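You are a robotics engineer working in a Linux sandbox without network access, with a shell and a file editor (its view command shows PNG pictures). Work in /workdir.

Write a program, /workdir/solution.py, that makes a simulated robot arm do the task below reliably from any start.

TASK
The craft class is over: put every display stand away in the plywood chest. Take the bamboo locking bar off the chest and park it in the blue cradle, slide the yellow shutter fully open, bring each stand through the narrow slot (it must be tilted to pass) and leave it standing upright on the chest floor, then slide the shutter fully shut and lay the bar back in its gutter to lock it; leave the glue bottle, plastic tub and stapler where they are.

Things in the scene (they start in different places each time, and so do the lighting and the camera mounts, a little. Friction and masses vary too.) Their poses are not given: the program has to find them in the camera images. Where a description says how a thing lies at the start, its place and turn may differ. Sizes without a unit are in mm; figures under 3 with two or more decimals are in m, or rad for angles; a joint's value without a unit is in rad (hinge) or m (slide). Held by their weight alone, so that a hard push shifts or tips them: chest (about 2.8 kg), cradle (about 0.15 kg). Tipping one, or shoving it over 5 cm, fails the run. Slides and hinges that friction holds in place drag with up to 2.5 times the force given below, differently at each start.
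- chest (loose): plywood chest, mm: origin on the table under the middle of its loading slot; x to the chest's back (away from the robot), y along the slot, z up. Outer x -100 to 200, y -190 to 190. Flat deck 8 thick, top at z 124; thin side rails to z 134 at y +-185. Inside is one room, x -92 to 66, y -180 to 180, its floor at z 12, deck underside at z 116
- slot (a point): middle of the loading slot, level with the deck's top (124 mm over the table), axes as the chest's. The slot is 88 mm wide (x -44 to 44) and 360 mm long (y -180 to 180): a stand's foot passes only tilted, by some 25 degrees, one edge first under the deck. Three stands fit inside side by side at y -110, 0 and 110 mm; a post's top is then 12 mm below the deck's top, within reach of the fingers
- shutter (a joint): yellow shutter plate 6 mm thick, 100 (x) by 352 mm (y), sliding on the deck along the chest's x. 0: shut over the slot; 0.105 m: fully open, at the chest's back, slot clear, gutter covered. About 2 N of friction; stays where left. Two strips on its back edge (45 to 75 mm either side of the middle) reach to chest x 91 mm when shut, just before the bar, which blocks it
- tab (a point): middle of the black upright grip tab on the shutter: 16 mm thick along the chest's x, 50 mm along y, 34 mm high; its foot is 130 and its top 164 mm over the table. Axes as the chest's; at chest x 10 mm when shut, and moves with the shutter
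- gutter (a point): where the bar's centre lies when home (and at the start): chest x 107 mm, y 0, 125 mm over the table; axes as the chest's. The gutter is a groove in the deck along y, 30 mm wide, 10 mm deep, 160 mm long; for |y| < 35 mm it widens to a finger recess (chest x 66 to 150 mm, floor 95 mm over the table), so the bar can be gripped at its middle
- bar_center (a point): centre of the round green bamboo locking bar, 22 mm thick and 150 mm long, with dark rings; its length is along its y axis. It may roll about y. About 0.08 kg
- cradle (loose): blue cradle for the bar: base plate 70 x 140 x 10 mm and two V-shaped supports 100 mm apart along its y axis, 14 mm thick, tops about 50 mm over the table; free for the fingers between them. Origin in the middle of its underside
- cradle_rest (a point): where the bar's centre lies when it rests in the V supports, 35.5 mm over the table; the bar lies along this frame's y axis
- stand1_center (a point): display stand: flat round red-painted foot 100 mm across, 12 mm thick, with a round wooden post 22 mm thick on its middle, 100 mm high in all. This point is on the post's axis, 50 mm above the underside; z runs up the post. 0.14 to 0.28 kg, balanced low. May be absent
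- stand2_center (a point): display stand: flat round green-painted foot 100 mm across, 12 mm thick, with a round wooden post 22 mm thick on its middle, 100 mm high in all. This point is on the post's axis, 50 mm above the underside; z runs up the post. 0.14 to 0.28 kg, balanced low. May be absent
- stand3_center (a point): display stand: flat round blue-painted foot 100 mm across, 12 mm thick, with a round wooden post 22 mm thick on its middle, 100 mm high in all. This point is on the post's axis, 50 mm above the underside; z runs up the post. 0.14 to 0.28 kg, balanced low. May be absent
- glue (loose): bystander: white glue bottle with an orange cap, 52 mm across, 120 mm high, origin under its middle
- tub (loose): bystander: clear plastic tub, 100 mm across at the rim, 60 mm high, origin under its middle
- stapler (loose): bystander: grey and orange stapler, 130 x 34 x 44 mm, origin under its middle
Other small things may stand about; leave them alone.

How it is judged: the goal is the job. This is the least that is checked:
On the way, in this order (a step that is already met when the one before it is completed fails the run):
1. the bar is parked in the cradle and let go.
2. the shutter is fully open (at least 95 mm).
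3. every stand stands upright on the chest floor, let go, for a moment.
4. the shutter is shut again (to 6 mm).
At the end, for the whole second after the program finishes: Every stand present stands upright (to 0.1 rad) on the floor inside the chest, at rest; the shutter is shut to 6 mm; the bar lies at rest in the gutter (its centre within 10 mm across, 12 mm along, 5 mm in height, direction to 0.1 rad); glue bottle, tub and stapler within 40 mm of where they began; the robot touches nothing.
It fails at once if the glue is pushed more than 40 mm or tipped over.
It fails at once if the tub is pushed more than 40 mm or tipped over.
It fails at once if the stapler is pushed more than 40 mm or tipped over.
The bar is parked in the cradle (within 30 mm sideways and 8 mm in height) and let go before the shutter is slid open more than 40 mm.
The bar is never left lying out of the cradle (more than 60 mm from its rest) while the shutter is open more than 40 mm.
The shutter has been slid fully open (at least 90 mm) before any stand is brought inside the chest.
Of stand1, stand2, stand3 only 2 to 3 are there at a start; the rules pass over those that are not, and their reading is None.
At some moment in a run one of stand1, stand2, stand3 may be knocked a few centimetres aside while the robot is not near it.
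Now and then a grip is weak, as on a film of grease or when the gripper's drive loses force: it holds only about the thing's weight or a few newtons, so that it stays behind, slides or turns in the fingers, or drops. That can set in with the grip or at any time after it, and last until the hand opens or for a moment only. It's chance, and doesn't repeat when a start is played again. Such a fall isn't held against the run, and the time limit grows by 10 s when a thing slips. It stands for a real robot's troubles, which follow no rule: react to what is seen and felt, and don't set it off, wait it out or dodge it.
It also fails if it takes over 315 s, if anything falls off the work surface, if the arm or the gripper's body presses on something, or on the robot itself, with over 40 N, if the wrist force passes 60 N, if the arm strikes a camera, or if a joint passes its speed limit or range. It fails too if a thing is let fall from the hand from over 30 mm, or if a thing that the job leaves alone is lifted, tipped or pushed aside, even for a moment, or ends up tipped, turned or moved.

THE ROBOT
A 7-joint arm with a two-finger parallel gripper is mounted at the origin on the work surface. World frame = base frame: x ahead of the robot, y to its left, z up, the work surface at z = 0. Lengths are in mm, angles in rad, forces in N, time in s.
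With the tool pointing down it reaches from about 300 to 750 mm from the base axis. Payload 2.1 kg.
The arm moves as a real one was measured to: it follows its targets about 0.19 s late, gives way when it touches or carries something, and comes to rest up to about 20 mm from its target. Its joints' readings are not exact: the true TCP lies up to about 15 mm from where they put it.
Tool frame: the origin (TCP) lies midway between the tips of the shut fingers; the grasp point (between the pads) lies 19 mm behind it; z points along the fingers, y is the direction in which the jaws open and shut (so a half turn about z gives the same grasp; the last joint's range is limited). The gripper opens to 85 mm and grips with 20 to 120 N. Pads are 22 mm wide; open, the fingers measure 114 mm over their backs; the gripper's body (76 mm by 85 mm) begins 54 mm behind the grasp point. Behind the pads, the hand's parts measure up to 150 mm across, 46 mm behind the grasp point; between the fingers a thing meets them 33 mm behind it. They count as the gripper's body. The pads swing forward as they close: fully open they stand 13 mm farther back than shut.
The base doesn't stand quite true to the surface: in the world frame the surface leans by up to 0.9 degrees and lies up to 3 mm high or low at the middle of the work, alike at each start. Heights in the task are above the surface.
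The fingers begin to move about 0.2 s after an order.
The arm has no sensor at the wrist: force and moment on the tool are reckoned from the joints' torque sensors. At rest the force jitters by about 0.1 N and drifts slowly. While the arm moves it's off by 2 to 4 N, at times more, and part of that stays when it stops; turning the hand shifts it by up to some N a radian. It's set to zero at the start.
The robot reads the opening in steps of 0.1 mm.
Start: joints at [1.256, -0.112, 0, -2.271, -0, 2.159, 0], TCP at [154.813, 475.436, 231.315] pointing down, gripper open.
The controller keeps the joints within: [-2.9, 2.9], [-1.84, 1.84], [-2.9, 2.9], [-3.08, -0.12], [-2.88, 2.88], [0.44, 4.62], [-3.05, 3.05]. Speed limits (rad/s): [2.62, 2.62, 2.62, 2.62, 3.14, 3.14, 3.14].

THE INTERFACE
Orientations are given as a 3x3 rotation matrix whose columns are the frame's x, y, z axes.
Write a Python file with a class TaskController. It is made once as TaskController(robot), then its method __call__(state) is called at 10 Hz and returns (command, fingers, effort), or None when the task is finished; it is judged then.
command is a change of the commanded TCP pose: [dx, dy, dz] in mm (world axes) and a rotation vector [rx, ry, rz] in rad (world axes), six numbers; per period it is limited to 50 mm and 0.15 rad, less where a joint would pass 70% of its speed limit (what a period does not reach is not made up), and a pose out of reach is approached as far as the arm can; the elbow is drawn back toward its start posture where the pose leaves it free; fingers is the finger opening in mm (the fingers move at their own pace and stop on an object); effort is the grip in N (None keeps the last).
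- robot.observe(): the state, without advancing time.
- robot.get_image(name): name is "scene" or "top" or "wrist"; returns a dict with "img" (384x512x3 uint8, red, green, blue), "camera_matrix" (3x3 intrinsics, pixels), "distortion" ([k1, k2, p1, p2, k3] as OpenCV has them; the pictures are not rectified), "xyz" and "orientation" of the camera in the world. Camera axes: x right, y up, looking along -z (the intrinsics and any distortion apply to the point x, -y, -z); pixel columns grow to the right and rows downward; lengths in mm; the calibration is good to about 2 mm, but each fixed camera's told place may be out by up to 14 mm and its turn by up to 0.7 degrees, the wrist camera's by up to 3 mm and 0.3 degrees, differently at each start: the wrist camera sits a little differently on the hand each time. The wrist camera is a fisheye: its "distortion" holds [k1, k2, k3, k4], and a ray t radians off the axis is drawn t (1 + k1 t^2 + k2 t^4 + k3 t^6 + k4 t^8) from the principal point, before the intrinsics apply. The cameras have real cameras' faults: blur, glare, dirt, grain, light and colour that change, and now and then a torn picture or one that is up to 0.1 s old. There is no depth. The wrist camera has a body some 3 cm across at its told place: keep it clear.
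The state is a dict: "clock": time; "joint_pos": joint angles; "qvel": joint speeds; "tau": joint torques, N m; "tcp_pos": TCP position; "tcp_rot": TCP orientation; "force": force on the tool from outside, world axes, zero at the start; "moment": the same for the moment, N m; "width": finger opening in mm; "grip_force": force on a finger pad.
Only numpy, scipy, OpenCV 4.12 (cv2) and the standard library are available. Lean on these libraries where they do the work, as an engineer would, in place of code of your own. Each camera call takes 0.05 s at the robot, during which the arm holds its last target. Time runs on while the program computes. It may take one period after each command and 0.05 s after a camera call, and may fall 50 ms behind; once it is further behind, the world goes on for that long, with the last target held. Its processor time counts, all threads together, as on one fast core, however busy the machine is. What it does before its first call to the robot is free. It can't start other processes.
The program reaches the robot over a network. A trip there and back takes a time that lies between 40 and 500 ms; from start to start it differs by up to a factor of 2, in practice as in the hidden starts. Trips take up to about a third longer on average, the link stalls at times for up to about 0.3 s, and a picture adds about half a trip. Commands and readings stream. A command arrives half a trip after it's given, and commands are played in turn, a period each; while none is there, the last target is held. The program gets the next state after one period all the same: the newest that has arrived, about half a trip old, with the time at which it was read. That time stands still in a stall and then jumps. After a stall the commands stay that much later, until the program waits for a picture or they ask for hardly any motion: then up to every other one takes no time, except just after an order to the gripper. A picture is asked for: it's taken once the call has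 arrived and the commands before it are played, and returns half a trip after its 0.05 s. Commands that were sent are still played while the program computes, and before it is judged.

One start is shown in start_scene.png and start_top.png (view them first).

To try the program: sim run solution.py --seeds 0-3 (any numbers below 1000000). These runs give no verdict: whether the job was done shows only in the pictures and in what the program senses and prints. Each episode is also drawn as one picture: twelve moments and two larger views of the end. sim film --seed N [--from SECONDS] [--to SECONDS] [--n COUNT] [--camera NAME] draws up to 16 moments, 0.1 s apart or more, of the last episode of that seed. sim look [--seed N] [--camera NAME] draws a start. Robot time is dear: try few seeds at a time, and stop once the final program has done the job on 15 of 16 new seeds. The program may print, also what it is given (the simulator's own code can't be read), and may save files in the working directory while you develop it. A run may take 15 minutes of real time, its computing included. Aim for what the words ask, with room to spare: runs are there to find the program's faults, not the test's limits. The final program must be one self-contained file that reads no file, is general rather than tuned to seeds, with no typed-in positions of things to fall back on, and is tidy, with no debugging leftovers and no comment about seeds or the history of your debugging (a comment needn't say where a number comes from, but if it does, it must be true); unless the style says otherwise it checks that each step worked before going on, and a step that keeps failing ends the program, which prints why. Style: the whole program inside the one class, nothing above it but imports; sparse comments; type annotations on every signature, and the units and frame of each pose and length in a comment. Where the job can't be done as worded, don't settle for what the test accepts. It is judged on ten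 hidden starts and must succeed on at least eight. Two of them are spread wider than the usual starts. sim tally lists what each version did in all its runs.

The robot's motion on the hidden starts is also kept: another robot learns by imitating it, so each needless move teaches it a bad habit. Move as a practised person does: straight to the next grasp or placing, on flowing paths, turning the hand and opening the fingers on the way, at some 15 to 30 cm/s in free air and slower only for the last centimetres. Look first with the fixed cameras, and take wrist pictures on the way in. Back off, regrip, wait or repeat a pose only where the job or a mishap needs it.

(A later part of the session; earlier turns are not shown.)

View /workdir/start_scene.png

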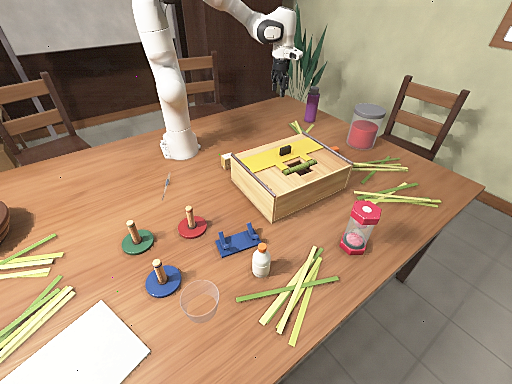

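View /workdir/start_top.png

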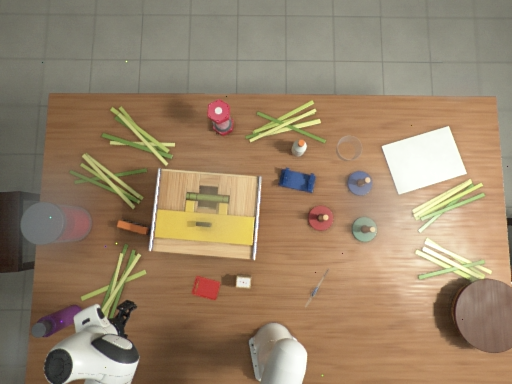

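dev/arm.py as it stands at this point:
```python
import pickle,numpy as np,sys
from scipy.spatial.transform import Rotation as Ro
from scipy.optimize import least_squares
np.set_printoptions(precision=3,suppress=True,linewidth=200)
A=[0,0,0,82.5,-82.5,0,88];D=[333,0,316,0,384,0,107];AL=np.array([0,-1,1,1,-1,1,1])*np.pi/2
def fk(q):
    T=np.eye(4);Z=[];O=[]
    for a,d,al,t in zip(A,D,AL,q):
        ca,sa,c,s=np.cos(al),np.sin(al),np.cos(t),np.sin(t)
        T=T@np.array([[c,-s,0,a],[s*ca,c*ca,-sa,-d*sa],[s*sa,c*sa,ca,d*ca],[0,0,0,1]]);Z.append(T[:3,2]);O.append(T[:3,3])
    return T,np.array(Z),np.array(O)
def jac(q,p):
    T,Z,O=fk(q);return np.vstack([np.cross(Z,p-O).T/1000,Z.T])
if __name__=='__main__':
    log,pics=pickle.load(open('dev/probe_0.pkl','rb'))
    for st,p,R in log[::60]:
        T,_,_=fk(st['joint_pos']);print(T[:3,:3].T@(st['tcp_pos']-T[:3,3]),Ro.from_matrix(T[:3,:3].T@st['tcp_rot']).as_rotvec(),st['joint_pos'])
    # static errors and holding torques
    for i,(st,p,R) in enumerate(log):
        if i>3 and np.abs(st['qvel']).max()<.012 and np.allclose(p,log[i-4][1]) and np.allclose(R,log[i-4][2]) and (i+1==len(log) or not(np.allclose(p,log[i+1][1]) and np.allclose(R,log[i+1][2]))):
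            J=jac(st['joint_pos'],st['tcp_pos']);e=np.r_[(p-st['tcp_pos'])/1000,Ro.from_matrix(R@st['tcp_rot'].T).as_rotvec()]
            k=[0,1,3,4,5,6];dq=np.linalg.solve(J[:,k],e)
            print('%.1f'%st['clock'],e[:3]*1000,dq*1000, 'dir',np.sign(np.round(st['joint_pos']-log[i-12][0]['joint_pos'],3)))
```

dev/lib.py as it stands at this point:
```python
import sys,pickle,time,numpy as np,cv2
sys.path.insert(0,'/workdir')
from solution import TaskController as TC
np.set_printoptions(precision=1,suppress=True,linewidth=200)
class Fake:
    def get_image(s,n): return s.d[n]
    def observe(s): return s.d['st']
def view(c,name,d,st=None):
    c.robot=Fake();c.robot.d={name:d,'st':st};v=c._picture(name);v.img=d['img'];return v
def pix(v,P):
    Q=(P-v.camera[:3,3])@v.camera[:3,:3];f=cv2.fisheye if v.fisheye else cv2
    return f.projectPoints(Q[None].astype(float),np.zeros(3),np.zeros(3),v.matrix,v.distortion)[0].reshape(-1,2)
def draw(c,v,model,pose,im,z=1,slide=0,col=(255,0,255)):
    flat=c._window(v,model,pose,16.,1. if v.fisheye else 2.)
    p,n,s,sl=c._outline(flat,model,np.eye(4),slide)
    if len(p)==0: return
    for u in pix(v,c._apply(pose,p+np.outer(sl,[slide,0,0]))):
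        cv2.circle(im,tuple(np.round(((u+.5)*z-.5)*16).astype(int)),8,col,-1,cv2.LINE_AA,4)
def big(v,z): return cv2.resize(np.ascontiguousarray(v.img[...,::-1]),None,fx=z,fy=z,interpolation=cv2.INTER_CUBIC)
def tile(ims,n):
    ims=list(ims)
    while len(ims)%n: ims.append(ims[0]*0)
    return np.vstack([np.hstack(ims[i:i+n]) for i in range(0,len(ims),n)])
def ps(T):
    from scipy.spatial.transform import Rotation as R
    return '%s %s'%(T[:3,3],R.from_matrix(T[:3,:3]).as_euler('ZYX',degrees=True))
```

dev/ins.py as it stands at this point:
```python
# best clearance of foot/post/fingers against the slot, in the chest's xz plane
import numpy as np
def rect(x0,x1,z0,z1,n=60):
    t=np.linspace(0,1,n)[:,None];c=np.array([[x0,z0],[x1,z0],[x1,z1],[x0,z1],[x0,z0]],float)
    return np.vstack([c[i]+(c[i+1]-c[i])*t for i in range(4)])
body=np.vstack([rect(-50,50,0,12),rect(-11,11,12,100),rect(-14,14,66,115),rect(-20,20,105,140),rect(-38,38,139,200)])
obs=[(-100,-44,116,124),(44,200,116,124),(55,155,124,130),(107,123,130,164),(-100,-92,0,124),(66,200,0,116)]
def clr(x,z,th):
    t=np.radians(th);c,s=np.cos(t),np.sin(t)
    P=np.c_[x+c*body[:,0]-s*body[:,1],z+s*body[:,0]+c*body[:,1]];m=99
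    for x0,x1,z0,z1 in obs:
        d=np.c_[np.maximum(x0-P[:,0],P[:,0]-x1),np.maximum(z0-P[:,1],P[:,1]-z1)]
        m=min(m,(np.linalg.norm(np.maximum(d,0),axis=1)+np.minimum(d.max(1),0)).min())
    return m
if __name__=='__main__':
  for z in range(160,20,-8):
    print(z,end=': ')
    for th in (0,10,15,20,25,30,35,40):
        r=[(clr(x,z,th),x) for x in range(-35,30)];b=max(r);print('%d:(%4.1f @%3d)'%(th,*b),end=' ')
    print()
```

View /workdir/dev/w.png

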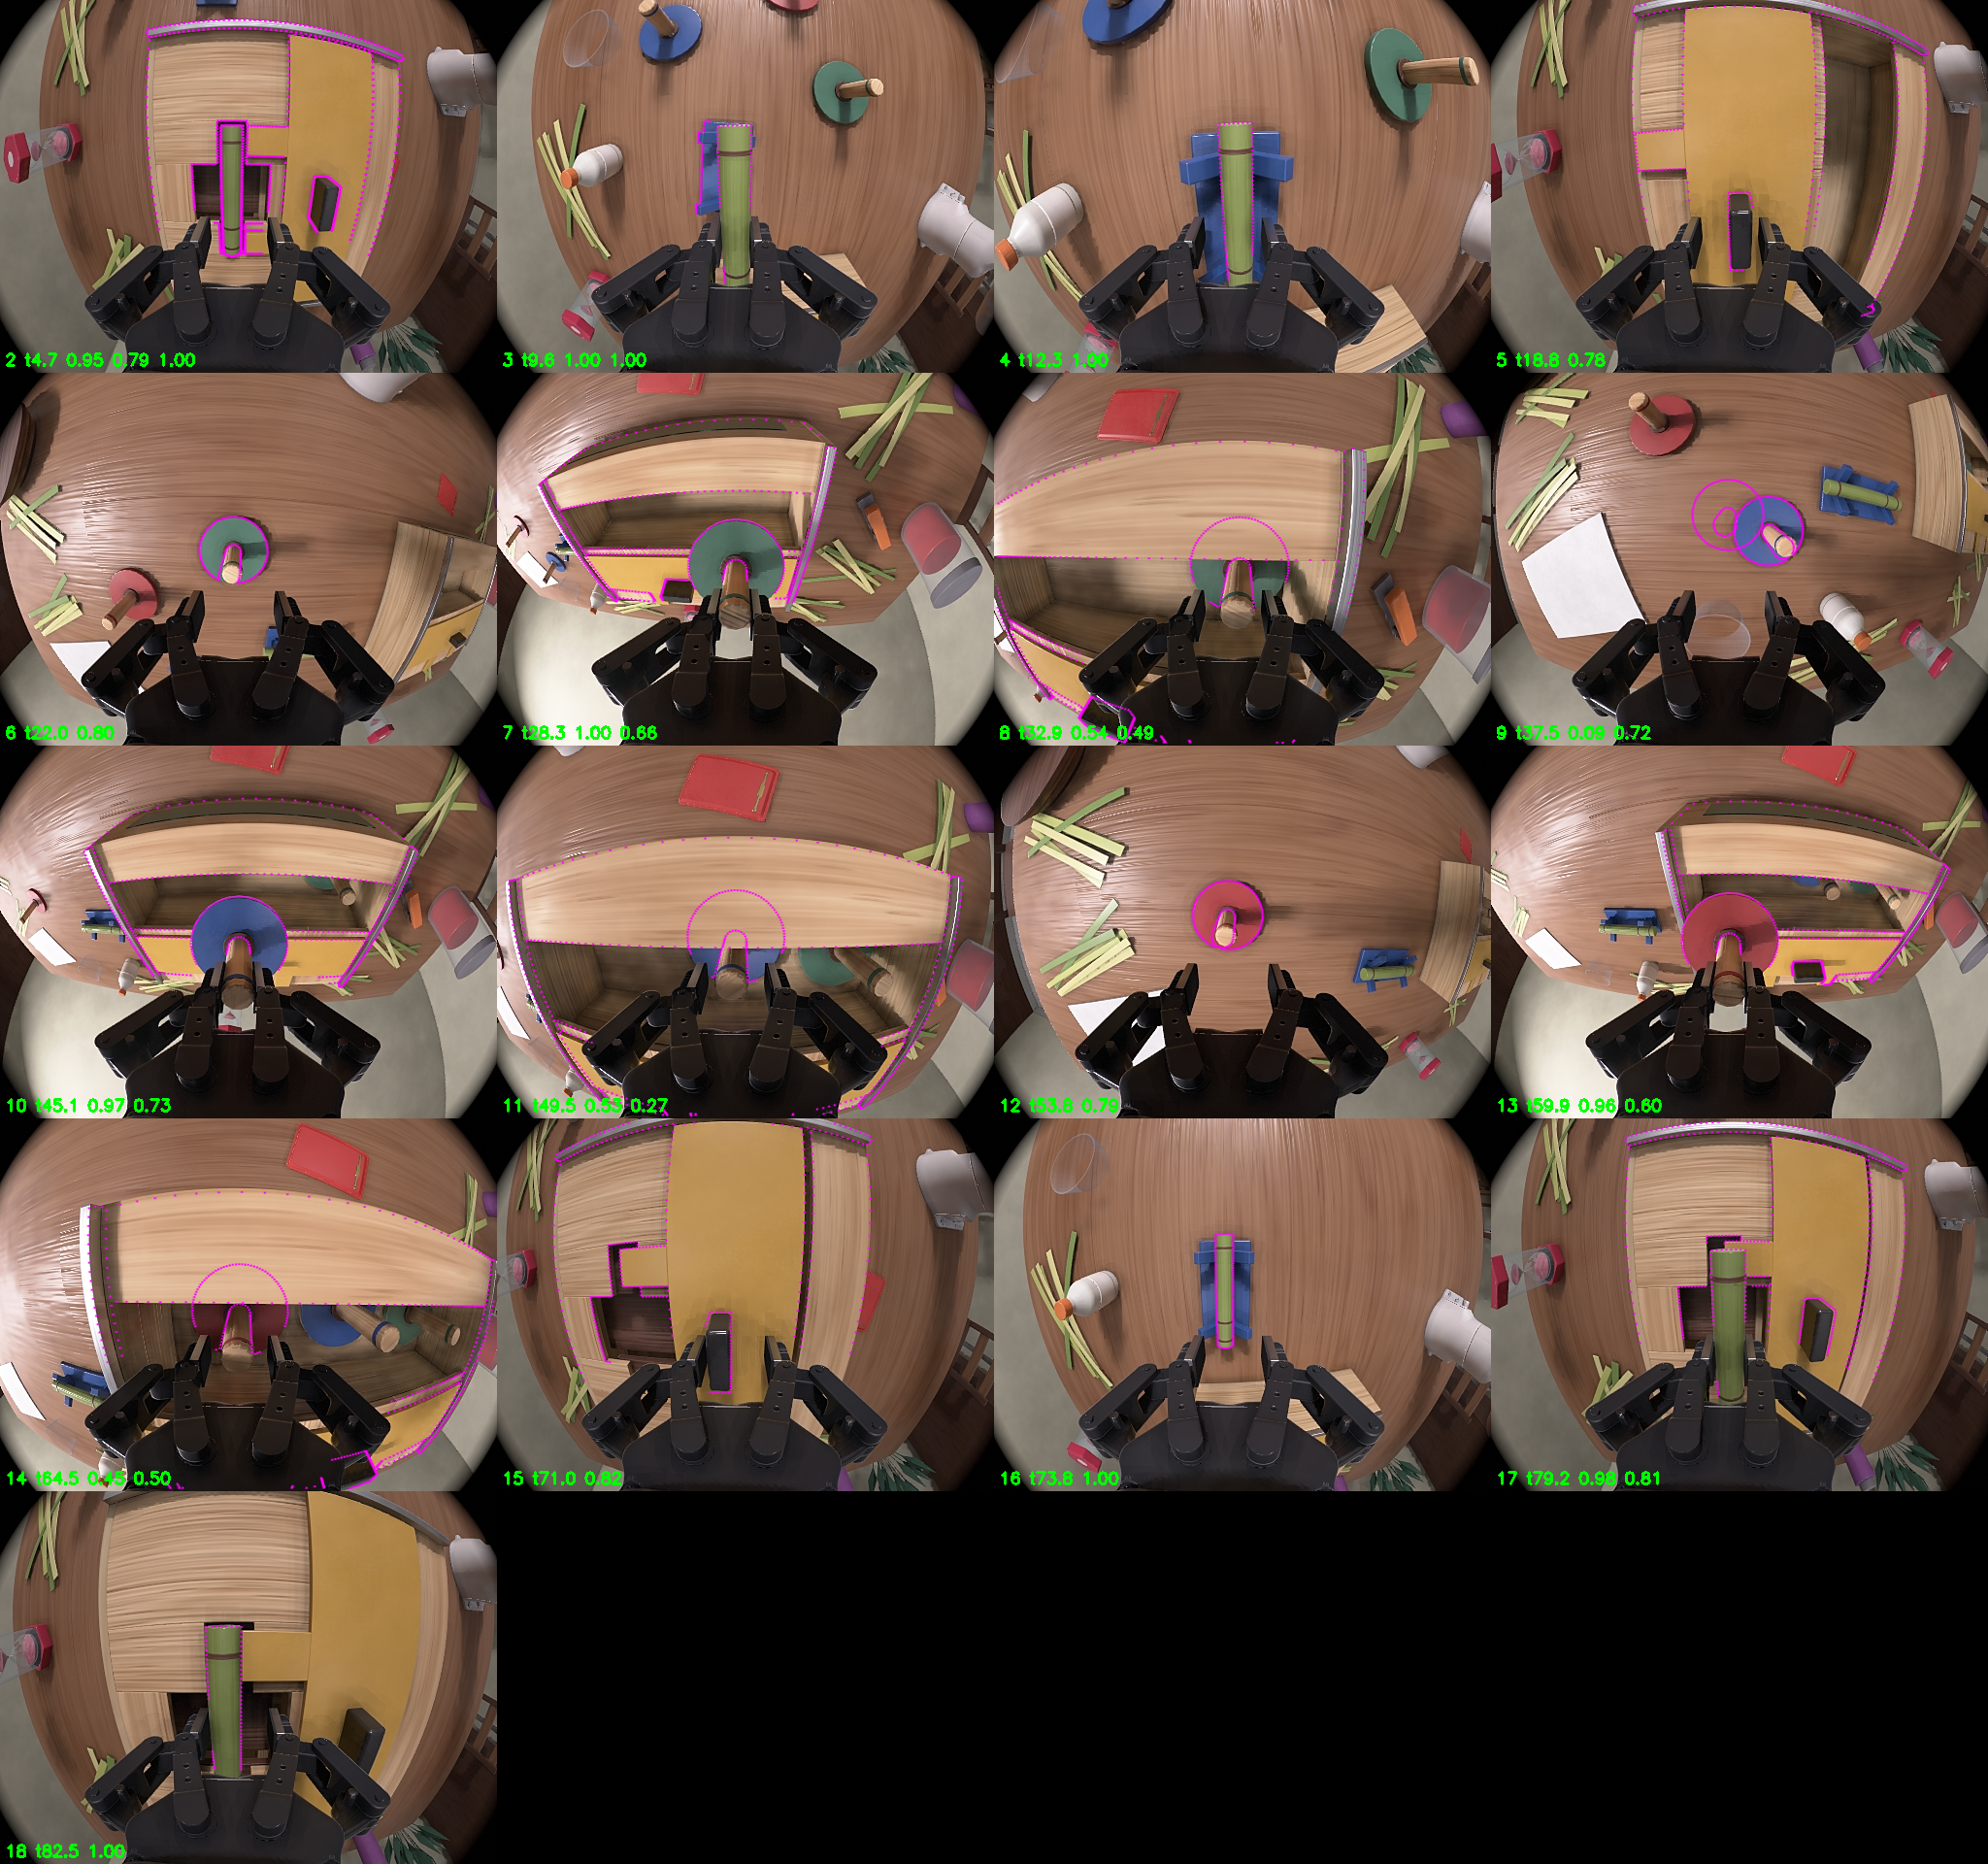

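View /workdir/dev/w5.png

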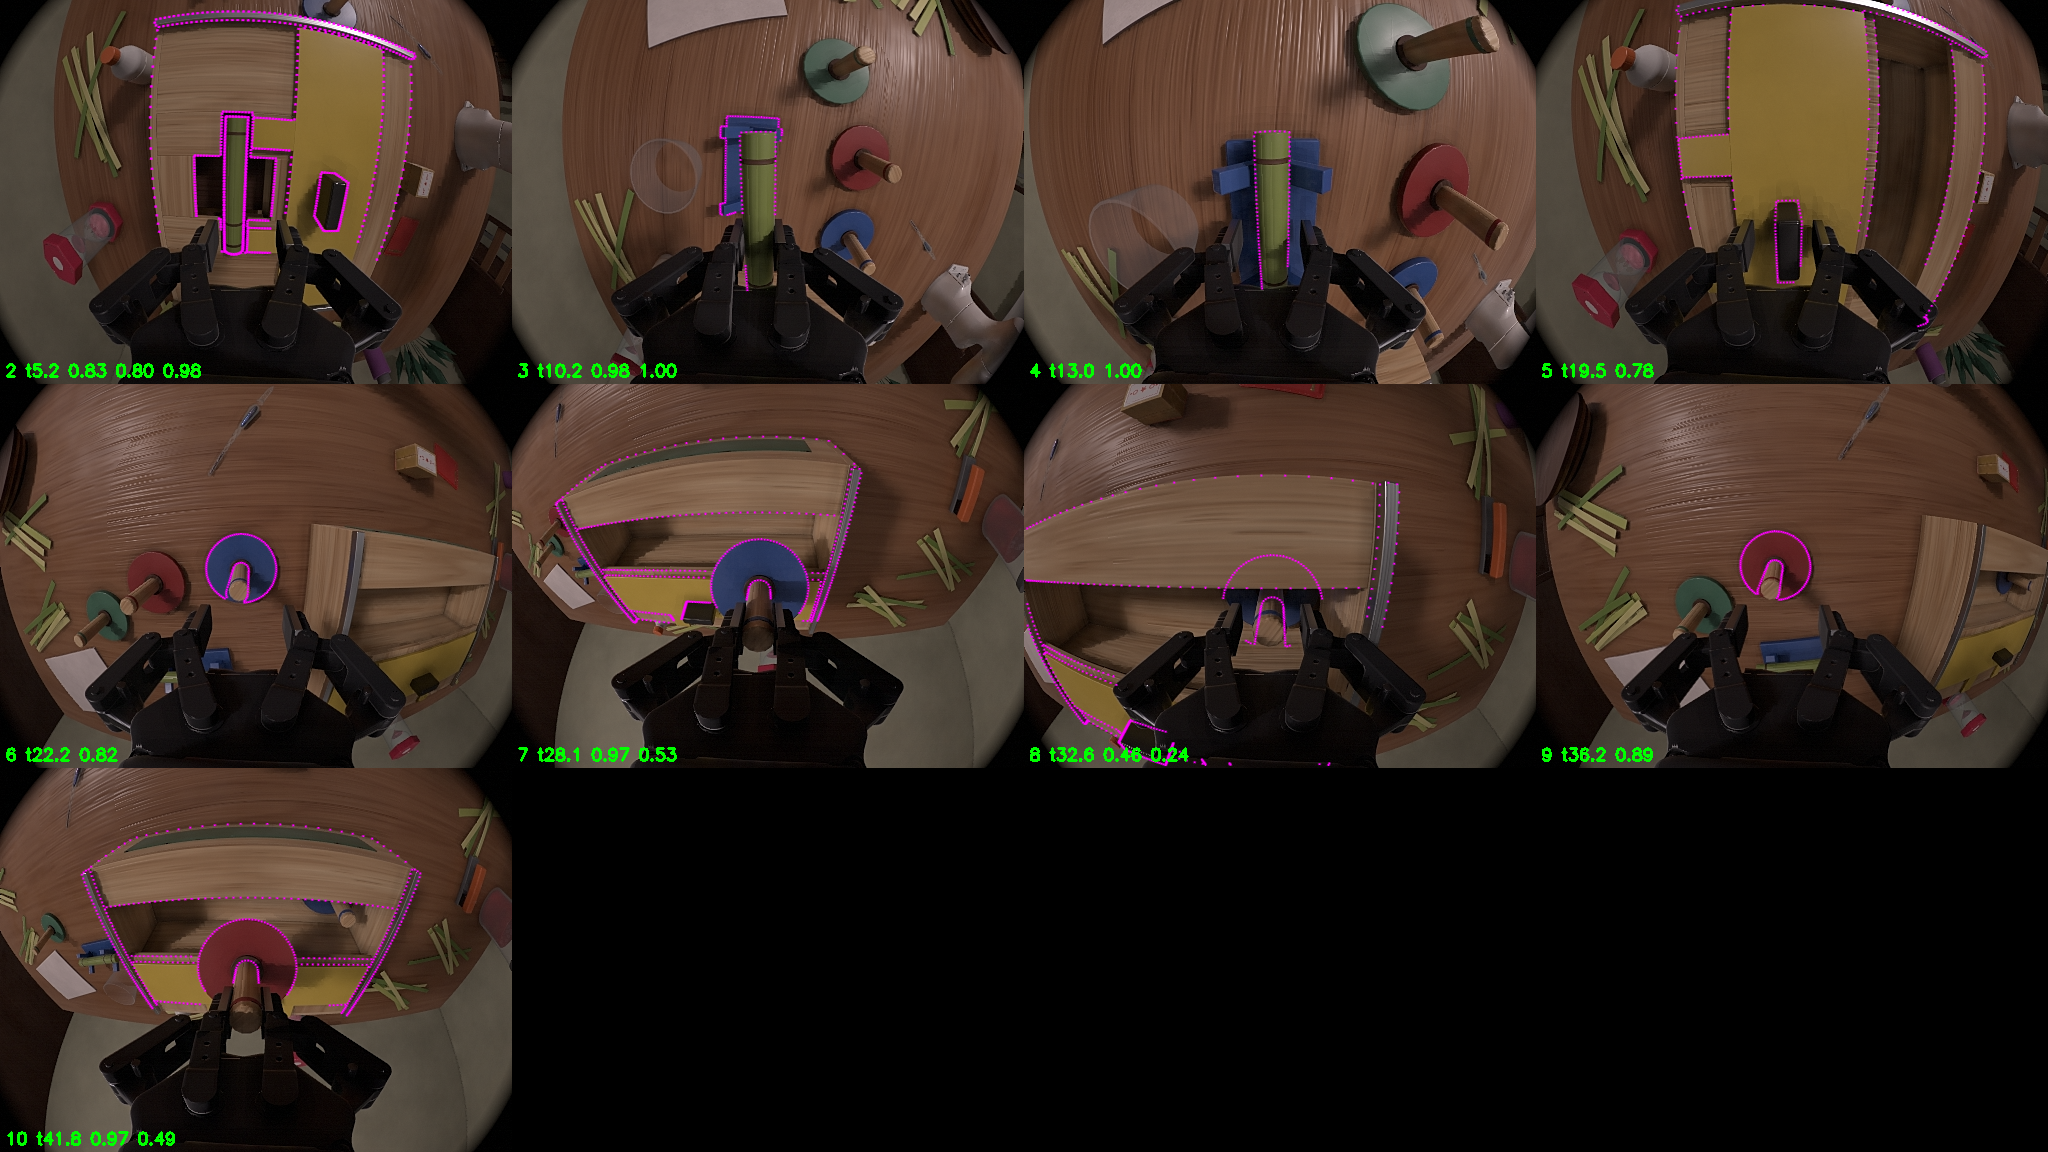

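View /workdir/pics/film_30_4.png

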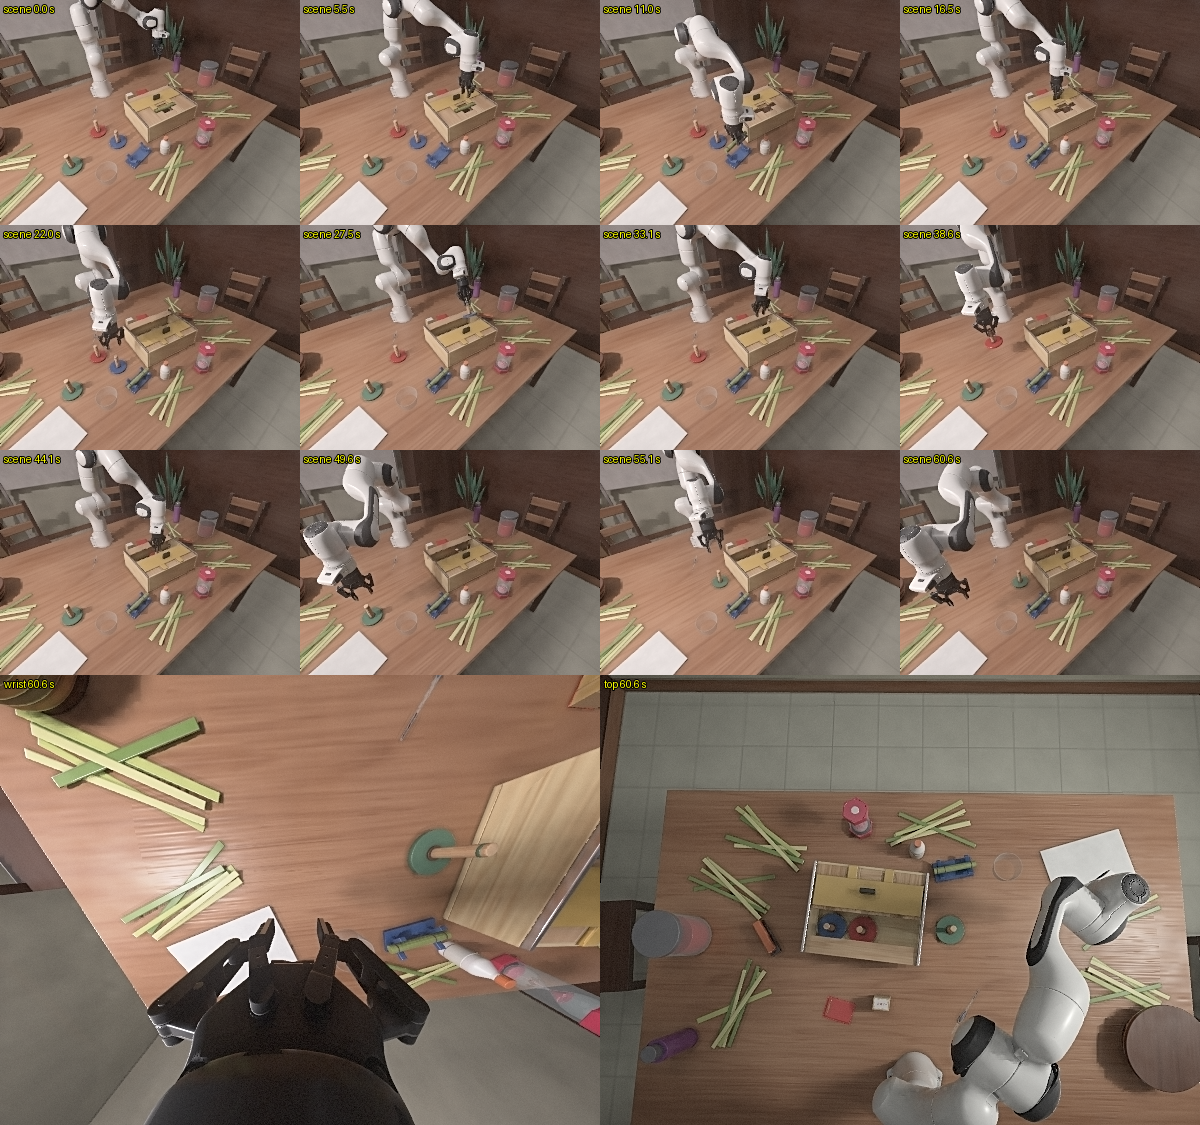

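```bash
cd /workdir/dev; mkdir -p old; cp runs/*.pkl old/; cat > fit.py <<'E'
from arm import *
import glob
R=[]
for f in sorted(glob.glob('old/[3-6].pkl')):
    log,_,_=pickle.load(open(f,'rb'));t=np.array([l['st']['clock'] for l in log])
    for i in range(6,len(log)-1):
        if np.abs(np.diff(t[i-5:i+2])-.1).max()>.012: continue
        w=log[i]['w']
        if 'grip' in w or 'release' in w or ('slide' in w and log[i]['hold']): continue
        s=log[i]['st'];M=s['tcp_rot']*[1,-1,-1]
        E=[np.r_[(log[i-k]['cmd'][:3,3]-s['tcp_pos'])/1e3,Ro.from_matrix(log[i-k]['cmd'][:3,:3]@M.T).as_rotvec()] for k in (1,2,3)]
        R.append((jac(s['joint_pos'],s['tcp_pos']),s['qvel'],(log[i+1]['st']['qvel']-log[i-1]['st']['qvel'])/.2,E,s['joint_pos'],float(log[i]['hold'] and 'stow' in w),int(f[4])-3))
J,qd,qdd,E,Q,H,S=[np.array(x) for x in zip(*R)];print(len(J))
W=np.array([1000]*3+[200]*3)
def pred(p,mode):
    f=p[:7];d=p[7:14];sg=np.tanh(qd/.01)
    tq=f*sg+d*qd+p[14:21]*qdd+H[:,None]*J[:,2,:]*p[21]*(mode=='B')
    dl=p[22:26][S]
    e=E[:,1]+np.where(dl[:,None]>0,(E[:,2]-E[:,1]),(E[:,1]-E[:,0]))*dl[:,None]
    if mode=='A': return e,np.einsum('nij,nj->ni',J,tq*.02)
    Kx=np.exp(p[26:28]).repeat(3)*[400,400,400,15,15,15];Kq=np.exp(p[28:35])*[40,30,50,25,35,25,10]
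    K=np.diag(Kq)+np.einsum('nki,k,nkj->nij',J,Kx,J)
    tq=tq+np.einsum('nki,k,nk->ni',J,p[35:37].repeat(3)*[10,10,10,1,1,1],np.einsum('nij,nj->ni',J,qd))
    return e,np.einsum('nij,nj->ni',J,np.linalg.solve(K,tq[...,None])[...,0])
mv=np.abs(qd).max(1)>.08
for mode in 'AB':
    p0=np.r_[[.5]*7,[4]*7,[0]*7,2,[.01]*4,[0]*9,3,1]
    r=least_squares(lambda p:np.r_[((lambda a,b:(a-b)[mv]*W)(*pred(p,mode))).ravel(),p[26:35]*10],p0,loss='soft_l1',f_scale=2,max_nfev=40)
    e,m=pred(r.x,mode);print(mode,'rms',((e-m)*W)[mv].std(0),'still',((e-m)*W)[~mv].std(0));p=r.x
    print(' f',p[:7],'\n d',p[7:14],'\n m',p[14:21],'\n',p[21:26],np.exp(p[26:35]),p[35:])
# nullspace
N=np.eye(7)-np.linalg.pinv(J)@J;q0=np.array([1.256,-.112,0,-2.271,0,2.159,0])
a=np.einsum('nij,nj->ni',N,q0-Q);b=np.einsum('nij,nj->ni',N,qd);print('null gain',(a*b).sum()/(a*a).sum(),np.corrcoef(a[:,2],b[:,2])[0,1],Q.min(0),Q.max(0))
E
OMP_NUM_THREADS=1 python3 fit.py; python3 - <<'E'
from lib import *
c=TC(None);ims=[]
for sd,i in ((3,10),(5,10),(4,10),(6,7)):
    log,pics,fits=pickle.load(open(f'runs/{sd}.pkl','rb'));n,d,o=pics[i];v=view(c,n,d,o);im=big(v,4)
    k,m,g,f,h,a=[x for x in fits if x[0]==i][-1];v.hidden=h;draw(c,v,m,f.pose,im,4,f.slide);ims.append(im[240:1140,120:1120])
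cv2.imwrite('w.png',tile(ims,2))
E
```

View /workdir/dev/w.png

```text
1564
A rms [4.607 5.732 4.792 2.302 2.302 2.577] still [4.396 2.525 4.58  1.796 2.173 1.813]
 f [ 0.054 -0.307 -0.031  0.083  0.825  0.879  0.863] 
 d [2.92  7.116 2.278 6.533 1.585 4.948 2.759] 
 m [ 0.155  0.26   0.09   0.094 -0.241  0.047 -0.191] 
 [-11.931   1.15    0.877   1.033   0.967] [1. 1. 1. 1. 1. 1. 1. 1. 1.] [ 6.292 13.874]
B rms [2.615 5.367 3.273 1.45  1.634 2.378] still [3.744 1.876 4.811 1.524 2.028 1.567]
 f [0.554 0.466 0.241 0.36  0.919 1.317 0.011] 
 d [5.767 5.089 5.839 4.143 2.355 4.401 0.022] 
 m [ 0.562  0.323  0.575  0.179 -0.358 -0.052 -0.002] 
 [1.928 0.994 0.706 0.874 0.823] [0.353 0.034 1.658 1.098 1.47  0.649 1.117 2.129 0.024] [0.441 0.04 ]
null gain 0.038133032444827346 0.3898762837969587 [-0.642 -0.837 -0.442 -3.011 -0.852  1.982 -2.156] [ 1.238  0.826  1.336 -1.354  0.494  3.025  1.464]
```

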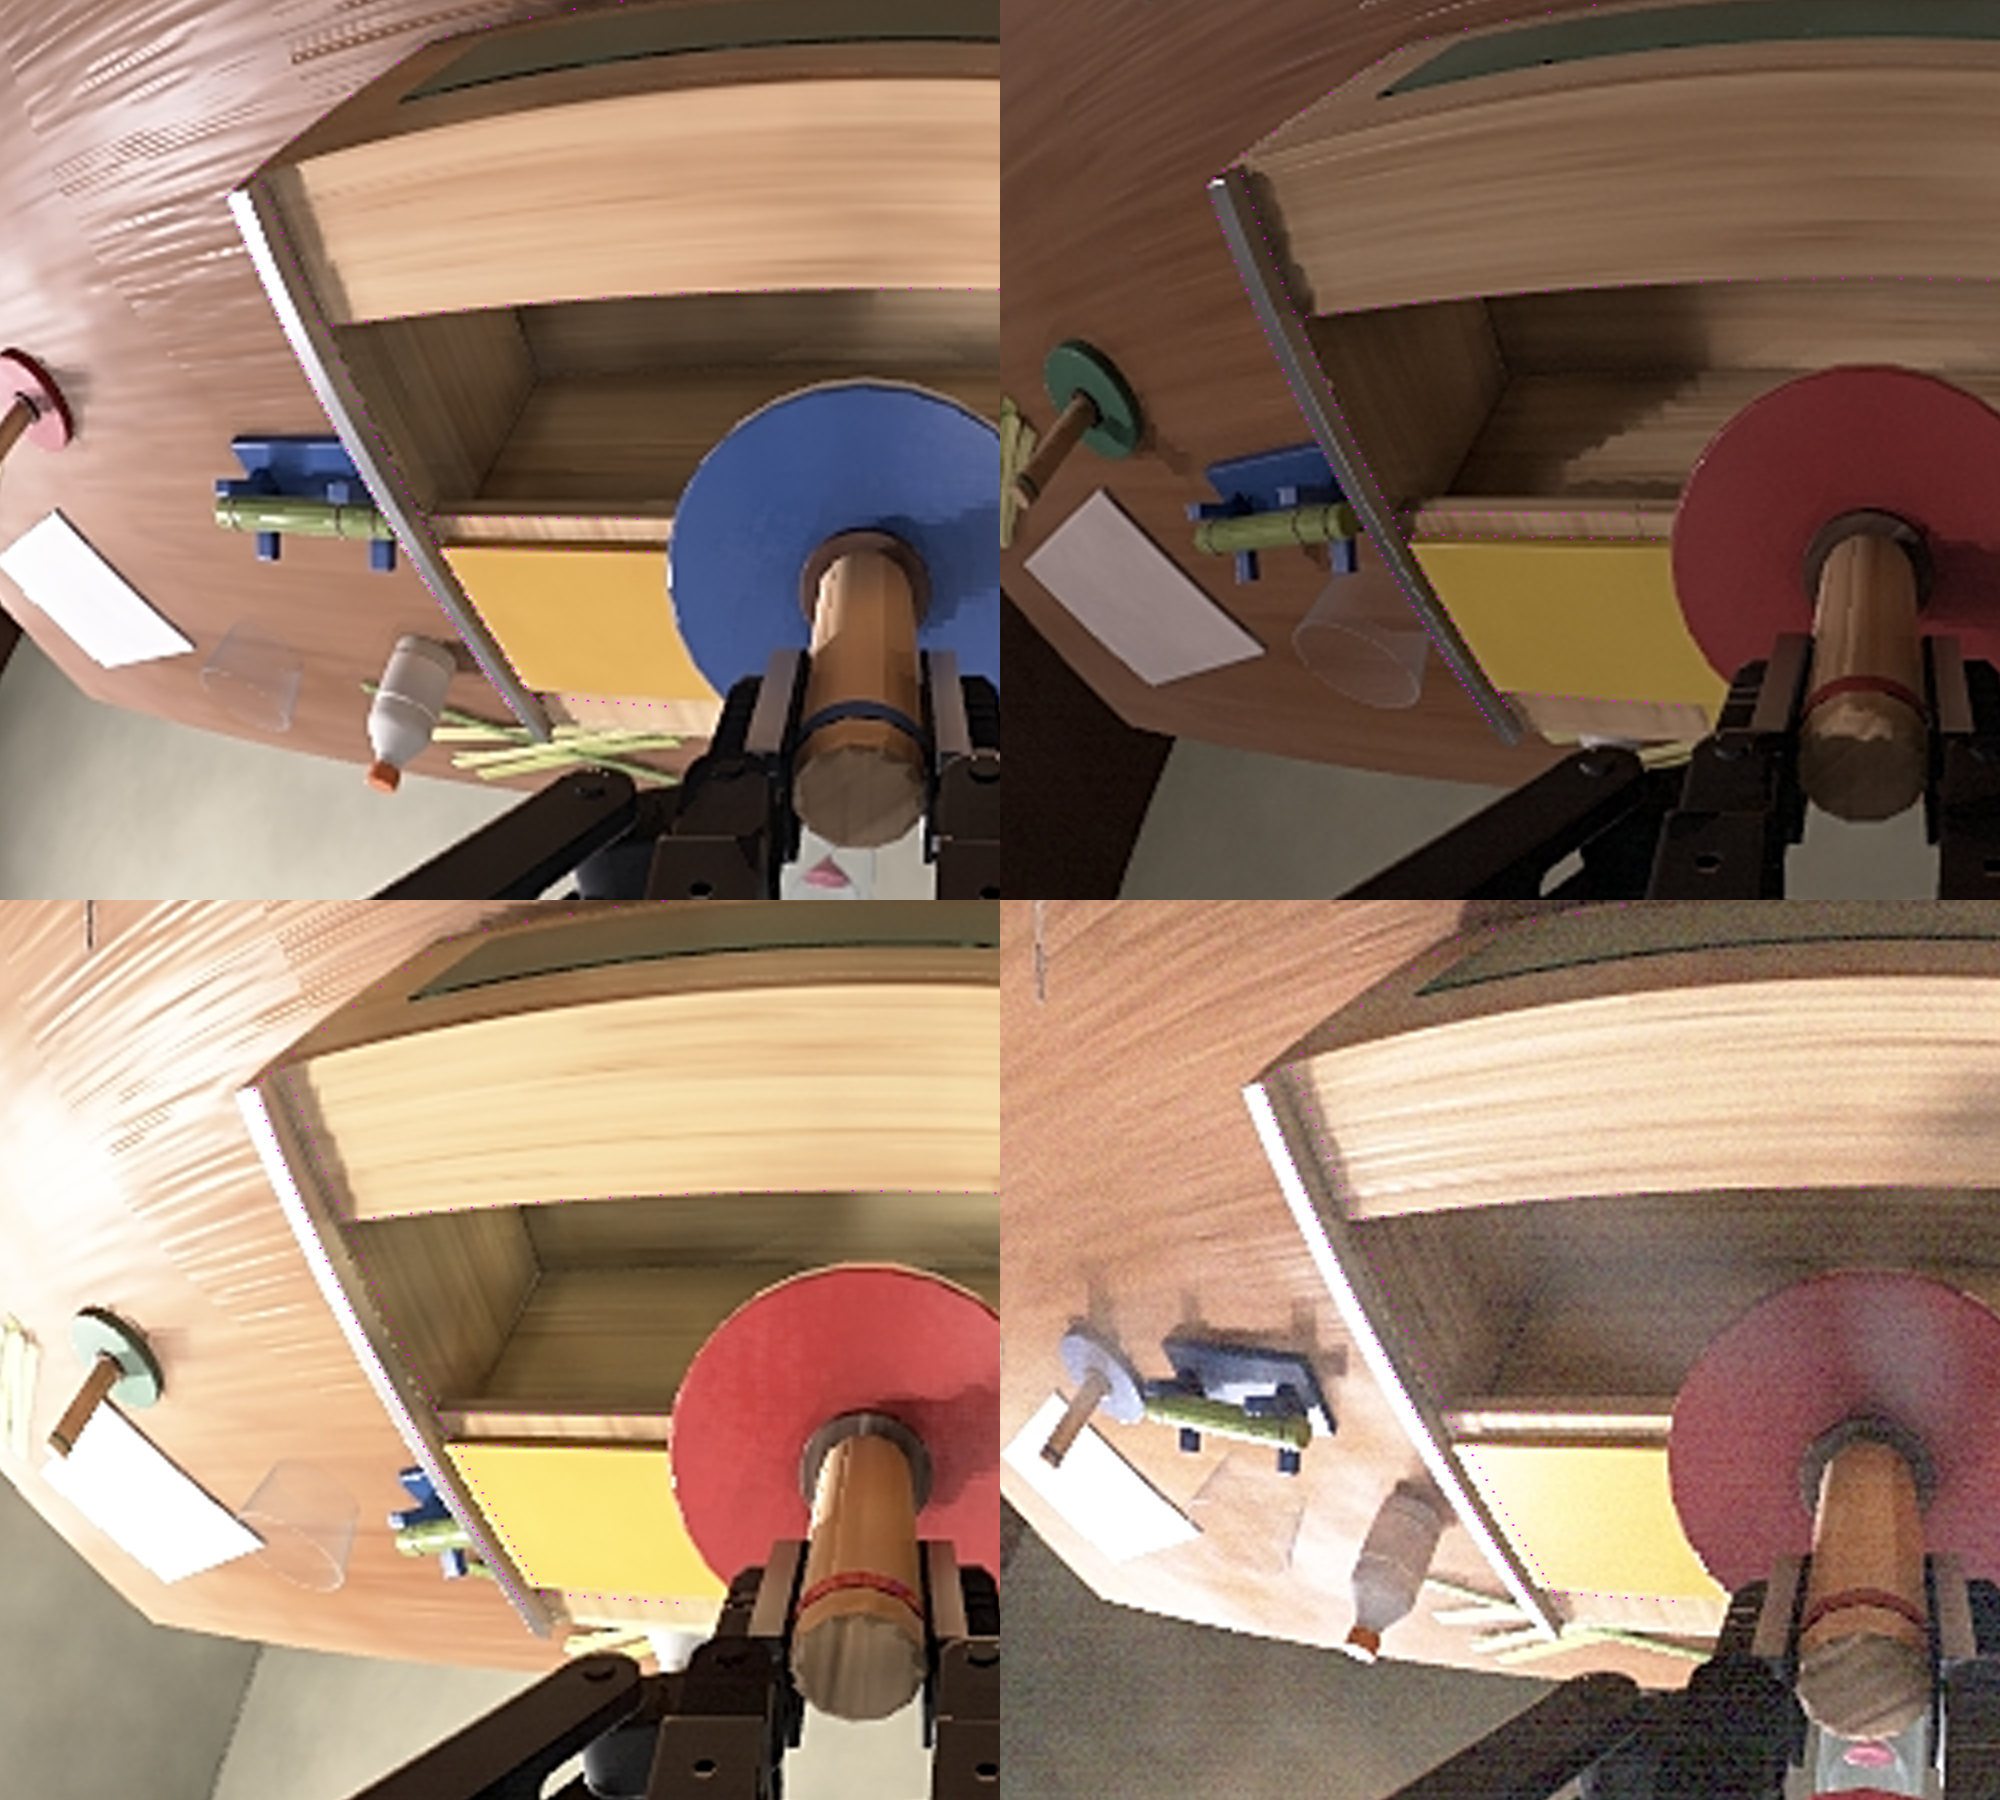

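```bash
cd /workdir/dev; python3 - <<'E'
from ins import *
for z in range(136,60,-6):
    print(z,end=': ')
    for th in (0,-5,-10,-15,-20,-25,-30,-35):
        r=[(clr(x,z,th),x) for x in range(-35,30)];b=max(r);print('%d:(%4.1f @%3d)'%(th,*b),end=' ')
    print()
E
python3 - <<'E'
from lib import *
c=TC(None);ims=[]
for sd,i in ((3,2),(4,2),(5,2),(3,5),(6,5)):
    log,pics,fits=pickle.load(open(f'runs/{sd}.pkl','rb'));n,d,o=pics[i];v=view(c,n,d,o)
    f=[x for x in fits if x[0]==i and len(x[1].solids)>8][-1][3]
    fl=c._rectify(v,f.pose,134,np.array([-110,-205]),np.array([215,-165]),.2)
    im=(cv2.cvtColor(fl.lab,cv2.COLOR_Lab2BGR)*255).astype('u1')
    for y in (-190,-180): cv2.line(im,(0,int((-165-y)*5)),(1700,int((-165-y)*5)),(255,0,255))
    for x in (-100,200): cv2.line(im,((x+110)*5,0),((x+110)*5,200),(255,0,255))
    ims.append(im)
cv2.imwrite('w.png',tile(ims,1))
E
```

View /workdir/dev/w.png

```text
136: 0:(12.0 @ -6) -5:(14.2 @-18) -10:(15.8 @-21) -15:(17.0 @-23) -20:(18.0 @-24) -25:(18.7 @-25) -30:(19.7 @-25) -35:(20.7 @-25) 
130: 0:( 6.0 @ -1) -5:( 8.5 @-15) -10:(10.6 @-17) -15:(12.3 @-19) -20:(13.5 @-21) -25:(14.7 @-22) -30:(16.2 @-22) -35:(17.8 @-21) 
124: 0:( 0.0 @  5) -5:( 3.0 @-10) -10:( 5.4 @-13) -15:( 7.5 @-15) -20:( 9.3 @-17) -25:(11.0 @-18) -30:(13.4 @-17) -35:(16.1 @-16) 
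118: 0:(-4.0 @ 29) -5:(-2.4 @ -5) -10:( 0.3 @ -8) -15:( 2.8 @-11) -20:( 5.5 @-11) -25:( 8.9 @-10) -30:(12.3 @ -9) -35:(15.7 @ -8) 
112: 0:(-3.9 @ 19) -5:(-3.9 @  2) -10:(-0.9 @  5) -15:( 1.8 @  6) -20:( 5.2 @  4) -25:( 9.0 @  3) -30:(12.5 @  2) -35:(15.9 @  1) 
106: 0:(-2.0 @ 18) -5:( 1.2 @  7) -10:( 3.9 @  9) -15:( 4.7 @  9) -20:( 5.9 @  9) -25:( 7.4 @  8) -30:( 9.7 @  7) -35:(12.2 @  3) 
100: 0:( 4.0 @ 12) -5:( 5.1 @ 10) -10:( 5.0 @  9) -15:( 5.3 @  9) -20:( 5.9 @  9) -25:( 6.7 @  8) -30:( 8.2 @  8) -35:( 8.0 @  4) 
94: 0:(10.0 @  6) -5:( 6.5 @  8) -10:( 5.7 @  9) -15:( 5.9 @  8) -20:( 6.4 @  8) -25:( 6.7 @  8) -30:( 6.7 @  6) -35:( 5.4 @  3) 
88: 0:(16.0 @  0) -5:(11.7 @  3) -10:( 8.0 @  6) -15:( 6.8 @  7) -20:( 7.5 @  7) -25:( 7.3 @  7) -30:( 5.6 @  4) -35:( 3.6 @  1) 
82: 0:(22.0 @ -6) -5:(17.7 @ -3) -10:(13.5 @  1) -15:( 9.9 @  4) -20:( 8.9 @  6) -25:( 7.5 @  4) -30:( 5.3 @  1) -35:( 3.1 @ -3) 
76: 0:(24.0 @ -8) -5:(23.7 @ -9) -10:(19.5 @ -5) -15:(15.5 @ -1) -20:(11.8 @  1) -25:( 8.0 @ -3) -30:( 4.7 @ -6) -35:( 1.8 @ -9) 
70: 0:(24.0 @ -8) -5:(25.9 @-11) -10:(25.5 @-11) -15:(21.5 @ -8) -20:(17.6 @-10) -25:(14.0 @-13) -30:(10.6 @-16) -35:( 7.5 @-21) 
64: 0:(23.0 @ -7) -5:(25.8 @-11) -10:(27.7 @-13) -15:(27.5 @-16) -20:(23.6 @-18) -25:(20.0 @-22) -30:(16.6 @-26) -35:(13.5 @-33)
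```

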